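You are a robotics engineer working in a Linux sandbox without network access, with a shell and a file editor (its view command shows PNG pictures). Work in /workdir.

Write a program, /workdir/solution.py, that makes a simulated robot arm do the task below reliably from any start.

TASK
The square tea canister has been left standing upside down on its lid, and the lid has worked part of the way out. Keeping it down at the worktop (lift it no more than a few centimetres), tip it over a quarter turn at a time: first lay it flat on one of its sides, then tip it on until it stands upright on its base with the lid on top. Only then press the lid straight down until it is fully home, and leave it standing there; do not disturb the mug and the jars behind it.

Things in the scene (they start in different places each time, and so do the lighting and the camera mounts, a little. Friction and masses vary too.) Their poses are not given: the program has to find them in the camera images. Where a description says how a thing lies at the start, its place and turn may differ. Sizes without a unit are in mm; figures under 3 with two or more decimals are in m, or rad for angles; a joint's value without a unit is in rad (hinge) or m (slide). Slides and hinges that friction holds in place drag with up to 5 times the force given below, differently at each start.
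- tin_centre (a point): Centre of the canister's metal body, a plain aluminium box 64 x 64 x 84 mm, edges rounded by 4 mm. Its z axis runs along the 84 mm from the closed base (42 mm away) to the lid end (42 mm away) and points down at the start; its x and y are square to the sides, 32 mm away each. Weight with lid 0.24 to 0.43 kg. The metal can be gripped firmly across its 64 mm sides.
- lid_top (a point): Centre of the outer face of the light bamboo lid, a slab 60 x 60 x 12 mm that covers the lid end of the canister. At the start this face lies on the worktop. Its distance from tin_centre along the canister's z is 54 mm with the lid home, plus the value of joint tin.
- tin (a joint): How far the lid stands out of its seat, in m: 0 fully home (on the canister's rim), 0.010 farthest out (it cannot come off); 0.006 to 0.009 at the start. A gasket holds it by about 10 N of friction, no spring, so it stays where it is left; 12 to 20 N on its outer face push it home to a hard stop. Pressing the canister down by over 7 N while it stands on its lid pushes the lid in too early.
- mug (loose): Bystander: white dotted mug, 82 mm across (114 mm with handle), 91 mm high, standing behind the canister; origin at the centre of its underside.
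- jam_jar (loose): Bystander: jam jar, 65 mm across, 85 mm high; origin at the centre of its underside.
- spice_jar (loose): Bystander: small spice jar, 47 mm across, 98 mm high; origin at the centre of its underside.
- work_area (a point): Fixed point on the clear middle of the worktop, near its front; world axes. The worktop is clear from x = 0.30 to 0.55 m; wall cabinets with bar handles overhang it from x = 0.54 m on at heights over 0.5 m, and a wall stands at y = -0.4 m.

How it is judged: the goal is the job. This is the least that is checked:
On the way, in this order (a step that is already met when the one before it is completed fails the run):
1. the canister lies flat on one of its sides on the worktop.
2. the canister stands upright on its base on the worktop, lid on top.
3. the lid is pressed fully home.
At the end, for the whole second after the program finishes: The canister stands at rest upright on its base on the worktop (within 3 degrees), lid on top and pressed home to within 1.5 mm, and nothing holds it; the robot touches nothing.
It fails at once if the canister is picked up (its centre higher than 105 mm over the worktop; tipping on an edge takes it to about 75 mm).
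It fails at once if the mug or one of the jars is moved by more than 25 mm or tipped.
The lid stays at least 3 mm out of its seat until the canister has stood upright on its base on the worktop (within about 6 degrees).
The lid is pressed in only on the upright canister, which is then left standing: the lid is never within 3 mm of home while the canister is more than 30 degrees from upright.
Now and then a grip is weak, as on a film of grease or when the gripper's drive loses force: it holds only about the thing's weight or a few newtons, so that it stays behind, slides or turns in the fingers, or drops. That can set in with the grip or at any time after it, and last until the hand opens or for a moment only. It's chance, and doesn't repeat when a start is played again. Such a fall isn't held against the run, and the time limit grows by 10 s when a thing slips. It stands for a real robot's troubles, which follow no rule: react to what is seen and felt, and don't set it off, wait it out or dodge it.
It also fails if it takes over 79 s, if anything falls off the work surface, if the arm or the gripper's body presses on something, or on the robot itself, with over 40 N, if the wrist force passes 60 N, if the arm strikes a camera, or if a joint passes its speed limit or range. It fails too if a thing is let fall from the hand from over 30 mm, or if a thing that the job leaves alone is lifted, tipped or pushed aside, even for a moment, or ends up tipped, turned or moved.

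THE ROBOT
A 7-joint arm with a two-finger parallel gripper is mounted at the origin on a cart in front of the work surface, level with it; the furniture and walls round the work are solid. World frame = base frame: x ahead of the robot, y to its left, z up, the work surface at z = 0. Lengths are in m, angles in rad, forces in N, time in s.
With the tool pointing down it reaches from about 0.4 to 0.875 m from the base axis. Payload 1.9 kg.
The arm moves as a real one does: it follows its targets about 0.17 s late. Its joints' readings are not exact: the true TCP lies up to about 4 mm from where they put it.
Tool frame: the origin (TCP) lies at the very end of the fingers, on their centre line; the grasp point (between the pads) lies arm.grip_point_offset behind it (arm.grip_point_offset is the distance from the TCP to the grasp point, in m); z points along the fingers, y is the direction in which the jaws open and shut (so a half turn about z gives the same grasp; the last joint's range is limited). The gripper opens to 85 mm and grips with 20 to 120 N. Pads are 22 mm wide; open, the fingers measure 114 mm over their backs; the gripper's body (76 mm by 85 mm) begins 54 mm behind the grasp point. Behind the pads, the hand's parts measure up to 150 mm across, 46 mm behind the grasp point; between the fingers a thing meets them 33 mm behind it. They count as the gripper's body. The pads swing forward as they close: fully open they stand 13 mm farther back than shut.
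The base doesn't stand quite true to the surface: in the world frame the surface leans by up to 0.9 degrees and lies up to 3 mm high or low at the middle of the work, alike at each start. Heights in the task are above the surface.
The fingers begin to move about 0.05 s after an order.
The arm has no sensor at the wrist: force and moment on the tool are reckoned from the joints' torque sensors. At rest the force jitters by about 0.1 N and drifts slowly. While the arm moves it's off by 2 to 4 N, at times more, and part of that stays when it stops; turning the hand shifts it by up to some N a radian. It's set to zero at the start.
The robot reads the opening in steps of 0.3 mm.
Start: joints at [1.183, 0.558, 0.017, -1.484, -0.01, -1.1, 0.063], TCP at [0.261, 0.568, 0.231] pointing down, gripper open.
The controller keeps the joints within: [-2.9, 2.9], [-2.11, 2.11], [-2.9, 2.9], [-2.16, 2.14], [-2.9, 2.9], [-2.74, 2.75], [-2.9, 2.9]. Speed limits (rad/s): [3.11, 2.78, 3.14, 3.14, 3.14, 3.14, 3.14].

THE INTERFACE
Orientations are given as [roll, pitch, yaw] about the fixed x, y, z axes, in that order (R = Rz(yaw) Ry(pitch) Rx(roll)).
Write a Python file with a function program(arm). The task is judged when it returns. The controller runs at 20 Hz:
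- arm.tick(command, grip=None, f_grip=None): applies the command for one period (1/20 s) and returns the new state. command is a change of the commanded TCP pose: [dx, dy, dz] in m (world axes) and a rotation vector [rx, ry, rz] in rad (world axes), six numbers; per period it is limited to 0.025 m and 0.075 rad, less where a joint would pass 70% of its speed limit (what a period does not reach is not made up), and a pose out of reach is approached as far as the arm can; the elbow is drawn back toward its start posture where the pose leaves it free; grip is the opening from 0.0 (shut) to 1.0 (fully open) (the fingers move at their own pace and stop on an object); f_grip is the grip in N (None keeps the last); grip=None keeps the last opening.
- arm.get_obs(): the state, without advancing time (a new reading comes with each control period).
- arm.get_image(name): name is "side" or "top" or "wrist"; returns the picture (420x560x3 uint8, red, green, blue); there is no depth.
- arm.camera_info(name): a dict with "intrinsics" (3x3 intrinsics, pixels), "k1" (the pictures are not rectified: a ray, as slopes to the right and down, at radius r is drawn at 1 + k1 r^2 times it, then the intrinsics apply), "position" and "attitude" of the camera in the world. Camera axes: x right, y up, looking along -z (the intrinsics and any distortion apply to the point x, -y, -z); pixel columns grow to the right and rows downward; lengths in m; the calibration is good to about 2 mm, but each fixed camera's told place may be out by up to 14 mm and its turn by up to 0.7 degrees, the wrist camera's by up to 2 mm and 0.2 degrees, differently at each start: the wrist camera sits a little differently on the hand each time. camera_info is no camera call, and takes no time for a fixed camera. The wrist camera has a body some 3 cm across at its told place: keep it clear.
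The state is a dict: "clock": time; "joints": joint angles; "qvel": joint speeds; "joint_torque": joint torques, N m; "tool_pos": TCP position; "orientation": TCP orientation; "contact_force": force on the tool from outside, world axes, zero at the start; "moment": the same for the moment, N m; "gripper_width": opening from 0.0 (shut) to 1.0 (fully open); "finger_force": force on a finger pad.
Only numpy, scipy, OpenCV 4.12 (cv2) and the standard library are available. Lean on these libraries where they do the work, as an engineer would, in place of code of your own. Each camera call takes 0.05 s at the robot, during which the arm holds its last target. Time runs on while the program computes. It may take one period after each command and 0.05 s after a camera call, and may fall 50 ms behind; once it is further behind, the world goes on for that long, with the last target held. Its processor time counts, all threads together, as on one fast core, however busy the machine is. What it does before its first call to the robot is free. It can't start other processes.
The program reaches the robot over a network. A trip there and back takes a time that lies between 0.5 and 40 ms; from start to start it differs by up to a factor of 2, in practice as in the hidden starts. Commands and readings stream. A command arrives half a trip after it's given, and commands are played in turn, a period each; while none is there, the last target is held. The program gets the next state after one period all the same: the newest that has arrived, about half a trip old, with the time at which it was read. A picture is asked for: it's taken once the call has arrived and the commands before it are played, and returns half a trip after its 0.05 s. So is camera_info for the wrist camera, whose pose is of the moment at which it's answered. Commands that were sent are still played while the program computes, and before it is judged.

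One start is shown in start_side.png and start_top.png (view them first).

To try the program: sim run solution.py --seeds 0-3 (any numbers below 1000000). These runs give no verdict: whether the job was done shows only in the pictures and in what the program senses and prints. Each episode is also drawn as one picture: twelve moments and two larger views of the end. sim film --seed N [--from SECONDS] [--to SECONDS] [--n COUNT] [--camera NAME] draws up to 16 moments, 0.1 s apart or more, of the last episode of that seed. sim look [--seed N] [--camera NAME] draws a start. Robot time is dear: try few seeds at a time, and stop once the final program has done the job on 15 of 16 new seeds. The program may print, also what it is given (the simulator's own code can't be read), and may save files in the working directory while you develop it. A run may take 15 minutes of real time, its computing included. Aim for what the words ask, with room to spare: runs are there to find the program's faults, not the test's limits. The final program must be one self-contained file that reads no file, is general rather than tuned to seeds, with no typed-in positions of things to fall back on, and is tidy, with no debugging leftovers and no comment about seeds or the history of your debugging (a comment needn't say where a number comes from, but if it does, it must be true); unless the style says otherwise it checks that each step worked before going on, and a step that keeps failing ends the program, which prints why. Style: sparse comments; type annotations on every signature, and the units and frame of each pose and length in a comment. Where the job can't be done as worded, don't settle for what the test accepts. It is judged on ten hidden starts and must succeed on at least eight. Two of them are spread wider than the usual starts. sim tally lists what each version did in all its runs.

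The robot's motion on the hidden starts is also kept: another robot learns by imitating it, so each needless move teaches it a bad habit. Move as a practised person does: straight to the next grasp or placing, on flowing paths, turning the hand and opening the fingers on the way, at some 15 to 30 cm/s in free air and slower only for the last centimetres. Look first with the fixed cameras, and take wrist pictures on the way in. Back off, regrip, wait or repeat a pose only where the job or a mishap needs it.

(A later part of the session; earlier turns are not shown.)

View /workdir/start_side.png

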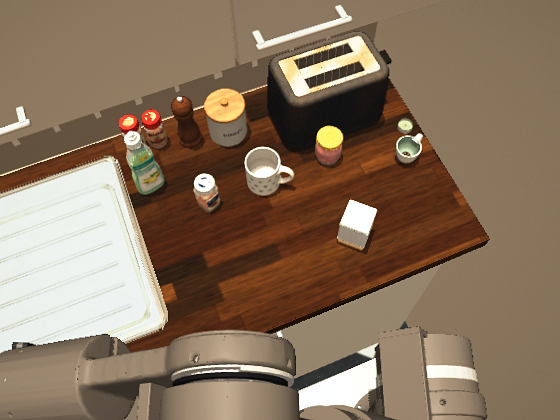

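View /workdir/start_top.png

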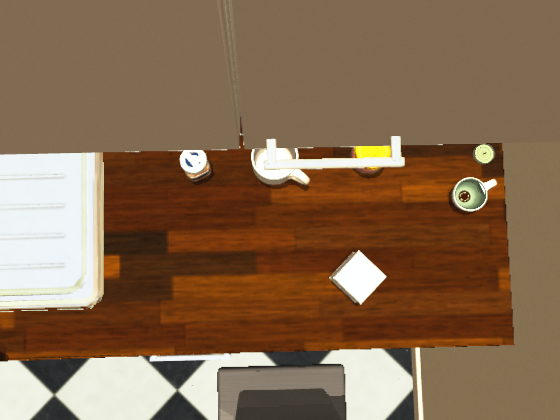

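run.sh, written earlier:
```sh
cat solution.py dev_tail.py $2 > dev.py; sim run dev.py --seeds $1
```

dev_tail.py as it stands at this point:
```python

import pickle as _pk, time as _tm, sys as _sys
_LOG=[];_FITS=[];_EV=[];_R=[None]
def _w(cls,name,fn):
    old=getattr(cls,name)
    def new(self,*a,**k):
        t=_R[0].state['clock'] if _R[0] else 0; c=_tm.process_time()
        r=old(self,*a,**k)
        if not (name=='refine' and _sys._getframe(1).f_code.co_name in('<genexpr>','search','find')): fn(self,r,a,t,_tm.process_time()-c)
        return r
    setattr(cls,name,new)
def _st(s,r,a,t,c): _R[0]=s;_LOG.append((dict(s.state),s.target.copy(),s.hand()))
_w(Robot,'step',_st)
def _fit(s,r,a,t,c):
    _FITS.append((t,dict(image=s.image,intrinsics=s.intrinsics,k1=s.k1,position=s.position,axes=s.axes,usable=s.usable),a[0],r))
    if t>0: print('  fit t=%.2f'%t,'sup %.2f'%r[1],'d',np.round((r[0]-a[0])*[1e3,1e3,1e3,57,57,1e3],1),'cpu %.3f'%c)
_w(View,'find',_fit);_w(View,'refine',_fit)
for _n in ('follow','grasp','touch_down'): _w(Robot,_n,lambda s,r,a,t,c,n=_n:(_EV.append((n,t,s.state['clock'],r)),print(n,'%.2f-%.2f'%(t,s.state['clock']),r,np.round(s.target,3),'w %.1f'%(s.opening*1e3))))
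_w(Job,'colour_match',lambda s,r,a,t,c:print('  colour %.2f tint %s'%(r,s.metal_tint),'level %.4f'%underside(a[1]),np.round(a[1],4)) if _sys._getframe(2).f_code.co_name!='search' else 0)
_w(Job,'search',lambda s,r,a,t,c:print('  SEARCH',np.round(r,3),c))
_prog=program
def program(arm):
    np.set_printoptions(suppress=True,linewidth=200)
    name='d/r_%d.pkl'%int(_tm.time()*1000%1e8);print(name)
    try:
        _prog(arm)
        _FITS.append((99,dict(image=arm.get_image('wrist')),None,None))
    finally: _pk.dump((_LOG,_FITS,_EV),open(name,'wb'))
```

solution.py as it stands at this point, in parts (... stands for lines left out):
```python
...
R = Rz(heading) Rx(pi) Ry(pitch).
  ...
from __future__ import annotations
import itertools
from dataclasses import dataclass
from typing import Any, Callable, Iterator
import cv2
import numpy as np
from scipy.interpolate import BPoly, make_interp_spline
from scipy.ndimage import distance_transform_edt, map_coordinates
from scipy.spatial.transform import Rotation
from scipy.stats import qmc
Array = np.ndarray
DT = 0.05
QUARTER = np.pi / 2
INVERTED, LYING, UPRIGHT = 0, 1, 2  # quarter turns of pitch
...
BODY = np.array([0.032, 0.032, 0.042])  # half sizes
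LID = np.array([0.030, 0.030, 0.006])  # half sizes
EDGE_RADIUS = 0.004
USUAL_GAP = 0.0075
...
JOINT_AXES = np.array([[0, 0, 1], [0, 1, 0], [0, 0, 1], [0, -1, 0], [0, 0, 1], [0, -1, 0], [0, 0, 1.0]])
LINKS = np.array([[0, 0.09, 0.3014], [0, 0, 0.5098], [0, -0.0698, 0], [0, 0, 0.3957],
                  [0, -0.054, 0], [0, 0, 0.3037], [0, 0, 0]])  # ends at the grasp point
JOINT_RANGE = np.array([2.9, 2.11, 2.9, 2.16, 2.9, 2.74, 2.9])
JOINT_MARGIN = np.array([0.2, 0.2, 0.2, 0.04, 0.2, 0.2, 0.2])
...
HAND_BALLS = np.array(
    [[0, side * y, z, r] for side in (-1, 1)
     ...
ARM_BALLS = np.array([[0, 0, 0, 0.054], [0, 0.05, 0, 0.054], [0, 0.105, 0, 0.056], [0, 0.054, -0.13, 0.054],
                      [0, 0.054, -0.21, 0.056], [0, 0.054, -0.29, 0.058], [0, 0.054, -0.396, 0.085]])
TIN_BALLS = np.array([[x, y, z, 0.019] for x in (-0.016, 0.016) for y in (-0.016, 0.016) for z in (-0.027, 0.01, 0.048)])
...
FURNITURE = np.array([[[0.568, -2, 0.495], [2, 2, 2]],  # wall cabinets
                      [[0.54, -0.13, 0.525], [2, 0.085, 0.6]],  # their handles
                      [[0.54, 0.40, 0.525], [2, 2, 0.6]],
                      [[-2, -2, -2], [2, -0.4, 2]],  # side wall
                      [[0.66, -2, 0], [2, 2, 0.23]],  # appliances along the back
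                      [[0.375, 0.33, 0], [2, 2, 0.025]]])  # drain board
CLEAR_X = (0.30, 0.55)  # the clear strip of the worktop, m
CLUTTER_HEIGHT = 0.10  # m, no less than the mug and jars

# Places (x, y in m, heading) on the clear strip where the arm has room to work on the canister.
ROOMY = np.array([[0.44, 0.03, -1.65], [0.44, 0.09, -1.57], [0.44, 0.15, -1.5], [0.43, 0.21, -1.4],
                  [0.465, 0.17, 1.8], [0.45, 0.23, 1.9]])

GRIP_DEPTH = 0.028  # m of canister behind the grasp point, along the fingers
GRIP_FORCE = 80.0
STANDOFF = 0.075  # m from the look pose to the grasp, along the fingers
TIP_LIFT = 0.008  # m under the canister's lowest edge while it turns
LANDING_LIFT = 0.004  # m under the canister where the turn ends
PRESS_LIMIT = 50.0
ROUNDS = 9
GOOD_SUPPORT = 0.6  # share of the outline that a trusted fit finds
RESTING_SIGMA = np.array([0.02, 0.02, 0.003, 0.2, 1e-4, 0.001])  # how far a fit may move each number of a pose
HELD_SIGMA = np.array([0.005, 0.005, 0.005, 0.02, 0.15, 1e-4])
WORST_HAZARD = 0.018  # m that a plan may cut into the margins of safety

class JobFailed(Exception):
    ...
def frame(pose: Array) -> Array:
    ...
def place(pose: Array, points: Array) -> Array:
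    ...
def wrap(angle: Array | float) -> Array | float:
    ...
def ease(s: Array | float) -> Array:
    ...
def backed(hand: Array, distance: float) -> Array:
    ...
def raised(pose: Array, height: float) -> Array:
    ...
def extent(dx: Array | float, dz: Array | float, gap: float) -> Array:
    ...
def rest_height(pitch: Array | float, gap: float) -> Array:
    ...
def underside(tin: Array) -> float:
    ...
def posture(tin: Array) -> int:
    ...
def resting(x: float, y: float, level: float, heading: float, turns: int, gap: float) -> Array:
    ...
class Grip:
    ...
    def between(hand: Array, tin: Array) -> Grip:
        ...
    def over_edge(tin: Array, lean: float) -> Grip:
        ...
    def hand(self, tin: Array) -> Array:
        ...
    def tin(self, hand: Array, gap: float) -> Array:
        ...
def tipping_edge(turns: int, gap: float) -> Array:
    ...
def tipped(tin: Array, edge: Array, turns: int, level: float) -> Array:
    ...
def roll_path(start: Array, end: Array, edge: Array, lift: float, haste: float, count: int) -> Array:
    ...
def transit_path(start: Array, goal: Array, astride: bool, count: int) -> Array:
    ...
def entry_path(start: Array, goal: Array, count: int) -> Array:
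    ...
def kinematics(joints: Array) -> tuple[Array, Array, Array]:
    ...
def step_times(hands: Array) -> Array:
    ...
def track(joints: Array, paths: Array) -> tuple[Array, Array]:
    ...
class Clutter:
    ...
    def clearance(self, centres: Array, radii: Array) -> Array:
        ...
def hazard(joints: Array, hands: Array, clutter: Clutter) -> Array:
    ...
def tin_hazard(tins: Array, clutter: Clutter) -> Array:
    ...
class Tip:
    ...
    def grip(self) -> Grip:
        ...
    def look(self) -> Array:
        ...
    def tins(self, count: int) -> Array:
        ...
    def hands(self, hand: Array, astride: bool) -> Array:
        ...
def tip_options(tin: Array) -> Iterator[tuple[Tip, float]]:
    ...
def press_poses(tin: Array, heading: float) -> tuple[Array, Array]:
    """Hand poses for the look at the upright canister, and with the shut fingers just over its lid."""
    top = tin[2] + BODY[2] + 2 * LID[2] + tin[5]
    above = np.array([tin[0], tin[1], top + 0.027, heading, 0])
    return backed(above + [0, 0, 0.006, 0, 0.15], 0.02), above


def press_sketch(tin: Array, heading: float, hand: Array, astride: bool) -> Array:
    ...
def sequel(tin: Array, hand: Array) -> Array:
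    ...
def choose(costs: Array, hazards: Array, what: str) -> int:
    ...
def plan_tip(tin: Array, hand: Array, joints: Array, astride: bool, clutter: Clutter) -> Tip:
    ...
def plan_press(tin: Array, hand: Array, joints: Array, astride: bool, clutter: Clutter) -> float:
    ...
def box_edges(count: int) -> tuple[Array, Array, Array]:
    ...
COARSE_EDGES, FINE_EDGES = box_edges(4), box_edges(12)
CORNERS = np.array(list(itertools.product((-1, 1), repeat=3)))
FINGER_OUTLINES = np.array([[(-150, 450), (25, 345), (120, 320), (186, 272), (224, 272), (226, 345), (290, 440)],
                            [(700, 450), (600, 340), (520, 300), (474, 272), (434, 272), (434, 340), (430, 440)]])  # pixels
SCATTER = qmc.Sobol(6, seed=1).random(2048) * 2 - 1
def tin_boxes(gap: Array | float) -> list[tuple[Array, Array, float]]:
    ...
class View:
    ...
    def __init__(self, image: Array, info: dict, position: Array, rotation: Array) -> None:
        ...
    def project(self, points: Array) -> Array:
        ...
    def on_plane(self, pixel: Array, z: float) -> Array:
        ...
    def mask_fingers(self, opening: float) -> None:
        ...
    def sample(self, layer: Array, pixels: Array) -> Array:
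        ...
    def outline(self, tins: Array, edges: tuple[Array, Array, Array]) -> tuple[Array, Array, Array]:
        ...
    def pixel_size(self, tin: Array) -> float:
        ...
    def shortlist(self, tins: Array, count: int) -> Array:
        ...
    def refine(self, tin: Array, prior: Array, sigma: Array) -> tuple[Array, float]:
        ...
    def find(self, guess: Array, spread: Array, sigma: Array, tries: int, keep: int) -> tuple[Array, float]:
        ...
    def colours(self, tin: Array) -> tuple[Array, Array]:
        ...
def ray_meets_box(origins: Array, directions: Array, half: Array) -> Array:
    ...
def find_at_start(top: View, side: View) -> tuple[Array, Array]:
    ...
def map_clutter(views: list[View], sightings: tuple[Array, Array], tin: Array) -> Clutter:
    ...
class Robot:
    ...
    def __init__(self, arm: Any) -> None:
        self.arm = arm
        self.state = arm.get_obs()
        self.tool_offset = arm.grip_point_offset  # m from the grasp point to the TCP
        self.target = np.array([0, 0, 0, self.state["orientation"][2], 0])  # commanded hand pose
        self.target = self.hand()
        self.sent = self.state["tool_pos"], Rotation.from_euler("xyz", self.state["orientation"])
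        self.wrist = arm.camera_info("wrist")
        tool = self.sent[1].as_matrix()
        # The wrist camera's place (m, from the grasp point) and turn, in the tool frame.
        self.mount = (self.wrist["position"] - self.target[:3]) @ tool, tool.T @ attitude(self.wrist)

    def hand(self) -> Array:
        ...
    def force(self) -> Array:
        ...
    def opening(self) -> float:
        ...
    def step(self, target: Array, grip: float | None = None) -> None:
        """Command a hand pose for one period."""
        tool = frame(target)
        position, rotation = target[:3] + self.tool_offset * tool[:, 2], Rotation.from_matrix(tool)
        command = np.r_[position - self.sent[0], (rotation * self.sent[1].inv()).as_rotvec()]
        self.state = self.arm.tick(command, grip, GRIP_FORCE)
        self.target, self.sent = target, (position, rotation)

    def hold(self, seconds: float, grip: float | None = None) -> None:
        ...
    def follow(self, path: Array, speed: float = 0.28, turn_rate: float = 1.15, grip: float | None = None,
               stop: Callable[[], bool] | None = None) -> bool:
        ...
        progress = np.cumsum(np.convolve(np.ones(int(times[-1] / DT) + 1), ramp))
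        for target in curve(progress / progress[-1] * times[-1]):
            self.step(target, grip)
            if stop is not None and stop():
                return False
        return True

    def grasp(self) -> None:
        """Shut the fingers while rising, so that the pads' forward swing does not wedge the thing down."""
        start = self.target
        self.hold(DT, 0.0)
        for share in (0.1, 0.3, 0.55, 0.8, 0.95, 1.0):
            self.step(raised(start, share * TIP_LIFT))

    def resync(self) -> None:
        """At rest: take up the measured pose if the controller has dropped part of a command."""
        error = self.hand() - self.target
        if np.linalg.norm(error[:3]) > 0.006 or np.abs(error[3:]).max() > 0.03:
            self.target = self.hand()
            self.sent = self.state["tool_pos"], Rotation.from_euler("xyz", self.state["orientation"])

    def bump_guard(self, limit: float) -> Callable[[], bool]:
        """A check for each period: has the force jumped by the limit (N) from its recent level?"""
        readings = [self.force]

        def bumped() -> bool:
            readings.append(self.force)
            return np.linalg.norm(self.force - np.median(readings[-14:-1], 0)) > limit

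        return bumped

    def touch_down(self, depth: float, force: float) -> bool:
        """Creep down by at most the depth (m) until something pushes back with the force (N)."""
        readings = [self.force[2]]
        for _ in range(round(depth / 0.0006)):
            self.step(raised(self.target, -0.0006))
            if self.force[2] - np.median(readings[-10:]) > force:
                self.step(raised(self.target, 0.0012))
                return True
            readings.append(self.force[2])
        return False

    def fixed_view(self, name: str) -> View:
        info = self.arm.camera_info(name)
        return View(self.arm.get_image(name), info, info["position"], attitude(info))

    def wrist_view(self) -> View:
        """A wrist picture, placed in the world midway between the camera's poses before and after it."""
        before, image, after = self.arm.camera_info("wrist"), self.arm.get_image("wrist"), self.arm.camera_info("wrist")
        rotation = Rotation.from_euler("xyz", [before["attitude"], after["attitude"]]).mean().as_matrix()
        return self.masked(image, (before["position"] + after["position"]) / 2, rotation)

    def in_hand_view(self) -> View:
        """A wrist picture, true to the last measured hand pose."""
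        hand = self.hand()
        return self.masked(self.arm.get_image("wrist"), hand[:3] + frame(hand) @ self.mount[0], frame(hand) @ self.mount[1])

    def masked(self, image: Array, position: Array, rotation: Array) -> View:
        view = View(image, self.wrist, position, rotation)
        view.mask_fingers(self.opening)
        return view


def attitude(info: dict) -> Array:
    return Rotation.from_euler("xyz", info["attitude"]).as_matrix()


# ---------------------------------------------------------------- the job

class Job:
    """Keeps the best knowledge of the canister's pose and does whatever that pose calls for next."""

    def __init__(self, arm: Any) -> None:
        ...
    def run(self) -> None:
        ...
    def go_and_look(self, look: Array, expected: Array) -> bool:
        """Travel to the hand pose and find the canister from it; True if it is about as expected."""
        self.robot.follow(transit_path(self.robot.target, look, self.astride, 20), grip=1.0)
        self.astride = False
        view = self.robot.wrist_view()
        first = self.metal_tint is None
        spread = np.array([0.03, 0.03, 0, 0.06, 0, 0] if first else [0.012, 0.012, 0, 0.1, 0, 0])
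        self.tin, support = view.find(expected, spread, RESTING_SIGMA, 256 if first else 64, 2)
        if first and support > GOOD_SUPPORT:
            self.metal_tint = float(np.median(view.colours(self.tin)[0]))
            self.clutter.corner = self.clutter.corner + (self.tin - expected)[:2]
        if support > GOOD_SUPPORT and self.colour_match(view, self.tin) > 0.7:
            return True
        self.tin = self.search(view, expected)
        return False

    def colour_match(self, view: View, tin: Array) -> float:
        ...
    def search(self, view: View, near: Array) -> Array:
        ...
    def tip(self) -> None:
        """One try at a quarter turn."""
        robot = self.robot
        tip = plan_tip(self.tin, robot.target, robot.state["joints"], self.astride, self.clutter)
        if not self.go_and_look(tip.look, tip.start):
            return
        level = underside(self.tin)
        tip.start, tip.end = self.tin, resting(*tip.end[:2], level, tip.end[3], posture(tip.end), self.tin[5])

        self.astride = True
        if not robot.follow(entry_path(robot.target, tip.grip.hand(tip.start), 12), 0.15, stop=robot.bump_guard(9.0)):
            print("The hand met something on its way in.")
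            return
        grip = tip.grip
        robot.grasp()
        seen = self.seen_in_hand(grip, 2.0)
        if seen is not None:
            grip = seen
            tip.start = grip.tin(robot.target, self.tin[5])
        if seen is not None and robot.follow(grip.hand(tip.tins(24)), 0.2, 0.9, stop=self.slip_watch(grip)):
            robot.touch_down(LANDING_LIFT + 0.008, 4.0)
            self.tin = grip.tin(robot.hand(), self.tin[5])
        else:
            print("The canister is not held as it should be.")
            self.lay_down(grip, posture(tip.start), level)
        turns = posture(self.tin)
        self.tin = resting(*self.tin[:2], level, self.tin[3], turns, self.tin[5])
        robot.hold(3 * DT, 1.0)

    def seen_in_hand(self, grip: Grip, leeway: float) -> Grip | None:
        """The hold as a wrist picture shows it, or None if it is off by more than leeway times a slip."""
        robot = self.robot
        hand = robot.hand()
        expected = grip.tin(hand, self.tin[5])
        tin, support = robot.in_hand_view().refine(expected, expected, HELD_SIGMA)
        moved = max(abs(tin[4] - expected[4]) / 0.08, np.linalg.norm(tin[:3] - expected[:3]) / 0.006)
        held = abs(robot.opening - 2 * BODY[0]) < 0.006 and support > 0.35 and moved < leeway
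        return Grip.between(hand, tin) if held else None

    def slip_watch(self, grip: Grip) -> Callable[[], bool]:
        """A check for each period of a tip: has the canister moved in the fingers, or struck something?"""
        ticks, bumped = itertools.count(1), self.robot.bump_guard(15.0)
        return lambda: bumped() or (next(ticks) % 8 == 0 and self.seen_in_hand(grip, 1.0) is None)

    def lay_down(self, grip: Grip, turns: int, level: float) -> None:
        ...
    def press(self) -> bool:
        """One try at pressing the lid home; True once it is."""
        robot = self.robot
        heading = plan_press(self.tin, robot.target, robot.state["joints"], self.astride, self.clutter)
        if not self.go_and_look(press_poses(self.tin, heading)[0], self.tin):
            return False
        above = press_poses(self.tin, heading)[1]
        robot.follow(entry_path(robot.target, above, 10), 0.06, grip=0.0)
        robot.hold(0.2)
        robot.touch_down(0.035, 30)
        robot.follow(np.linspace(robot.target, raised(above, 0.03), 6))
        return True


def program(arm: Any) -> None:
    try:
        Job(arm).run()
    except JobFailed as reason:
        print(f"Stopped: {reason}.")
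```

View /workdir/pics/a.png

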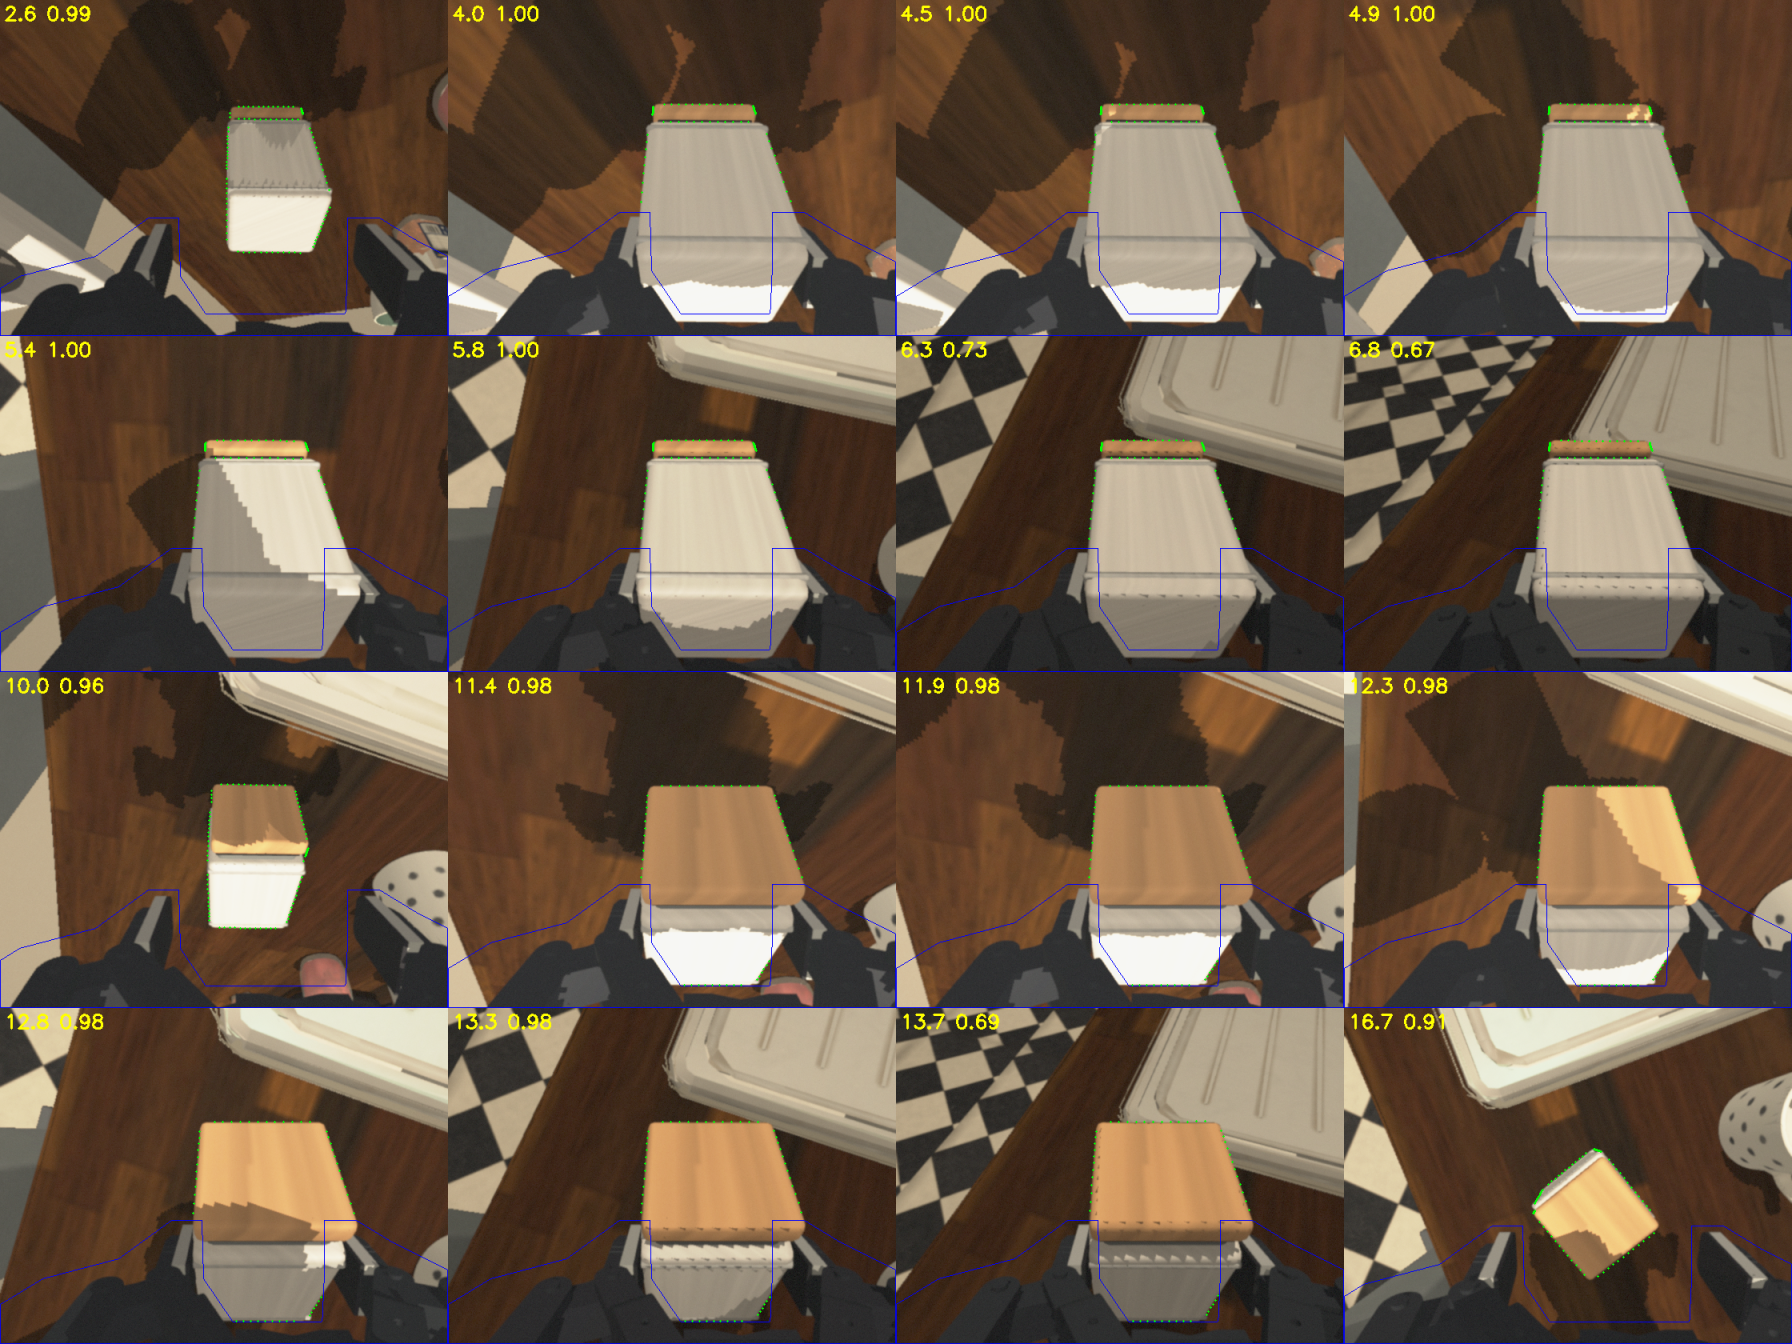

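```bash
cd /workdir; python3 - <<'E'
s=open('solution.py').read()
a=s.index('    def grasp(');b=s.index('    def resync(')
s=s[:a]+'''    def grasp(self) -> None:
        """Shut the fingers softly while rising, so that the pads' forward swing does not wedge the thing down."""
        start = self.target
        self.squeeze = FIRST_SQUEEZE
        for share in (0.1, 0.3, 0.55, 0.8, 0.95, 1.0):
            self.step(raised(start, share * TIP_LIFT), 0.0)
        self.squeeze = FULL_SQUEEZE
        self.hold(DT)

'''+s[b:]
s=s.replace("GRIP_FORCE = 80.0","FIRST_SQUEEZE, FULL_SQUEEZE = 40.0, 80.0").replace("grip, GRIP_FORCE)","grip, self.squeeze)")
s=s.replace("        self.wrist = arm.camera_info","        self.squeeze = FIRST_SQUEEZE\n        self.wrist = arm.camera_info")
a=s.index('    def bump_guard(');b=s.index('    def fixed_view(')
s=s[:a]+'''    def bump_guard(self, limit: float) -> Callable[[], bool]:
        """A check for each period that gives way, and says so, if the force jumps by the limit (N)."""
        readings = [self.force]

        def bumped() -> bool:
            jump = self.force - np.median(readings[-12:], 0)
            readings.append(self.force)
            if np.linalg.norm(jump) < limit:
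                return False
            self.step(self.target + np.r_[0.008 * jump / np.linalg.norm(jump), 0, 0])
            return True

        return bumped

    def feel_down(self, depth: float) -> float | None:
        """Creep down by at most the depth (m) until something pushes back; returns the z force before that."""
        readings = [self.force[2]]
        for _ in range(round(depth / CREEP)):
            self.step(raised(self.target, -CREEP))
            free = np.median(readings[-10:])
            if self.force[2] - free > 4.5:
                return float(free)
            readings.append(self.force[2])
        return None

    def push_to_stop(self, free: float, least: float) -> bool:
        """Push down what the fingers touch until, after at least the least travel (m), it meets a hard stop.

        free is the z force (N) read in free air. The push slows as the force nears its limit.
        """
        heights, drags = [self.hand()[2]], []
        self.step(raised(self.target, 0.0006))
        for _ in range(round(12 / DT)):
            heights.append(self.hand()[2])
            force = np.hypot(self.force[2] - free, np.linalg.norm(self.force[:2]))
            travel = heights[0] - heights[-1]
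            if travel > least and len(drags) > 3 and force > min(np.median(drags) + 8, PRESS_LIMIT):
                return True
            if force > PRESS_LIMIT + 1 or travel > 0.014:
                break
            if travel > 0.001:
                drags.append(force)
            self.step(raised(self.target, -np.interp(force, [20, 45], [0.0003, 0.00007])))
        return False

'''+s[b:]
s=s.replace("PRESS_LIMIT = 50.0","CREEP = 0.0006  # m per period while feeling for contact\nPRESS_LIMIT = 53.0")
s=s.replace('''            robot.touch_down(LANDING_LIFT + 0.008, 4.0)
''','''            if robot.feel_down(0.02) is not None:
                robot.step(raised(robot.target, 0.002))
''')
s=s.replace("self.colour_match(view, self.tin) > 0.7","self.colour_match(view, self.tin) > 0.55")
s=s.replace("0.2, 0.9, stop=self.slip","0.22, 1.0, stop=self.slip").replace("/ 0.08, np.linalg.norm(tin[:3] - expected[:3]) / 0.006)","/ 0.07, np.linalg.norm(tin[:3] - expected[:3]) / 0.005)")
s=s.replace("bump_guard(15.0)","bump_guard(9.0)").replace("next(ticks) % 8","next(ticks) % 6")
a=s.index('        robot.follow(entry_path(robot.target, above');b=s.index('def program')
s=s[:a]+'''        robot.follow(entry_path(robot.target, above, 10), 0.08, grip=0.0)
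        free = robot.feel_down(0.018)
        home = free is not None and robot.push_to_stop(free, max(self.tin[5] - 0.004, 0.002))
        robot.step(raised(robot.target, 0.004))
        robot.follow(np.linspace(robot.target, raised(above, 0.03), 6), 0.2)
        if not home:
            print("The lid did not go home.")
        return home


'''+s[b:]
s=s.replace("top + 0.027, heading","top + 0.024, heading").replace("above + [0, 0, 0.006, 0, 0.15]","above + [0, 0, 0.009, 0, 0.15]")
open('solution.py','w').write(s)
E
sed -i "s/'touch_down'/'feel_down','push_to_stop'/" dev_tail.py
cat > summ.py <<'E'
import sys,re,pickle,numpy as np
from solution import track,hazard
np.set_printoptions(suppress=True,linewidth=200,precision=1)
for blk in re.split(r'\n(?=seed \d+: )',open('o.txt').read()):
    ls=blk.split('\n');print(ls[0],ls[1].split(':',1)[1] if len(ls)>1 else '')
    m=re.search(r'd/r_\d+.pkl',blk)
    if not m:print(blk);continue
    L,F,EV=pickle.load(open(m[0],'rb'));T=np.array([l[0]['clock'] for l in L]);Fo=np.array([l[0]['contact_force'] for l in L]);H=np.array([l[2] for l in L]);C=np.array([l[1] for l in L]);Q=np.array([l[0]['joints'] for l in L])
    o=[m[0]]
    for n,a,b,r in EV:
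        k=(T>a)&(T<=b+.15);i=np.argmax(k)
        if n=='grasp':o.append('grasp %.1fN'%(Fo[k,2].max()-Fo[i-3:i+1,2].mean()))
        if n=='feel_down':o.append('down %.1fmm %s pk%.0f'%((C[i-1,2]-H[T<=b][-1,2])*1e3,'ok' if r is not None else 'NONE',Fo[k,2].max()))
        if n=='push_to_stop':o.append('push %s %.1fmm med %.0f pk %.0f'%(r,(H[i-1,2]-H[k,2].min())*1e3,np.median(Fo[k,2]),np.linalg.norm(Fo[k],axis=1).max()))
    print('   ',' | '.join(o))
    print('    sup',' '.join('%.2f'%f[3][1] for f in F if f[3] and f[0]>0),'j4 %.2f'%Q[:,3].min())
    for l in ls:
        if re.search('colour|The |Stopped|SEARCH|Error|File',l):print('  ',l)
E
sh run.sh 0-3 > o.txt; python3 summ.py
```

```text
seed 0: ran (21.57 s, 0.18 s of it while the program computed)  {'wrist_N': 28.49, 'joint_speed': 0.54}
    d/r_18466143.pkl | grasp 2.1N | down 10.6mm ok pk14 | grasp 2.0N | down 8.4mm ok pk17 | down 5.5mm ok pk12 | push True 8.4mm med 12 pk 29
    sup 0.99 1.00 1.00 1.00 1.00 1.00 1.00 0.77 0.67 0.94 0.98 0.98 0.98 0.98 1.00 0.94 0.69 0.81 j4 -2.08
         colour 0.91 tint 0.8299319727891157 level 0.0018 [ 0.4831  0.0407  0.0633  1.1311 -0.      0.0075]
         colour 0.96 tint 0.8299319727891157 level 0.0002 [0.4506 0.227  0.0322 1.8925 1.5708 0.0078]
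         colour 0.86 tint 0.8299319727891157 level -0.0022 [0.4491 0.2283 0.0398 1.9004 3.1416 0.0075]
seed 1: ran (22.0 s, 0.16 s of it while the program computed)  {'wrist_N': 28.95, 'joint_speed': 0.5}
    d/r_18466996.pkl | grasp 1.2N | down 4.7mm ok pk6 | grasp 7.1N | down 6.7mm ok pk4 | down 5.8mm ok pk13 | push True 6.7mm med 13 pk 30
    sup 0.88 0.82 0.82 0.88 0.88 0.84 1.00 1.00 1.00 1.00 1.00 1.00 1.00 1.00 1.00 1.00 1.00 1.00 0.88 j4 -2.11
         colour 1.00 tint 0.8482758620689655 level -0.0016 [ 0.481   0.0384  0.06   -2.6492 -0.      0.0075]
         colour 0.99 tint 0.8482758620689655 level -0.0021 [ 0.4388  0.1549  0.0299 -1.4949  1.5708  0.0068]
         colour 0.95 tint 0.8482758620689655 level -0.0029 [ 0.4366  0.2288  0.0391 -1.5112  3.1416  0.0068]
seed 2: ran (21.0 s, 0.29 s of it while the program computed)  {'wrist_N': 30.03, 'joint_speed': 0.54}
    d/r_18466983.pkl | grasp 5.2N | down 10.9mm ok pk17 | grasp 3.6N | down 8.6mm ok pk12 | down 4.3mm ok pk13 | push True 7.9mm med 13 pk 32
    sup 0.98 0.88 0.87 1.00 1.00 1.00 0.91 0.73 0.70 0.90 0.98 0.98 0.98 0.98 1.00 0.98 0.71 0.84 j4 -2.06
         colour 0.86 tint 0.8390804597701149 level 0.0014 [ 0.4291  0.1049  0.0626  1.5024 -0.      0.0072]
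         colour 0.96 tint 0.8390804597701149 level -0.0002 [0.4512 0.2263 0.0318 1.8958 1.5708 0.0071]
         colour 0.85 tint 0.8390804597701149 level -0.0032 [0.4493 0.228  0.0388 1.9012 3.1416 0.0068]
seed 3: ran (21.18 s, 0.2 s of it while the program computed)  {'wrist_N': 32.9, 'joint_speed': 0.53}
    d/r_18467258.pkl | grasp 0.9N | down 8.1mm ok pk10 | grasp 2.6N | down 7.6mm ok pk9 | down 6.2mm ok pk12 | push True 6.4mm med 12 pk 34
    sup 0.98 1.00 1.00 1.00 1.00 0.99 1.00 1.00 0.66 0.98 1.00 1.00 0.98 0.98 1.00 0.98 0.71 0.84 j4 -2.04
         colour 1.00 tint 0.84251968503937 level 0.0010 [ 0.5312 -0.0514  0.0617  1.4176 -0.      0.0067]
         colour 0.96 tint 0.84251968503937 level -0.0007 [0.4512 0.2262 0.0313 1.9008 1.5708 0.0066]
         colour 0.82 tint 0.84251968503937 level -0.0025 [0.4498 0.229  0.0395 1.8974 3.1416 0.0064]
```

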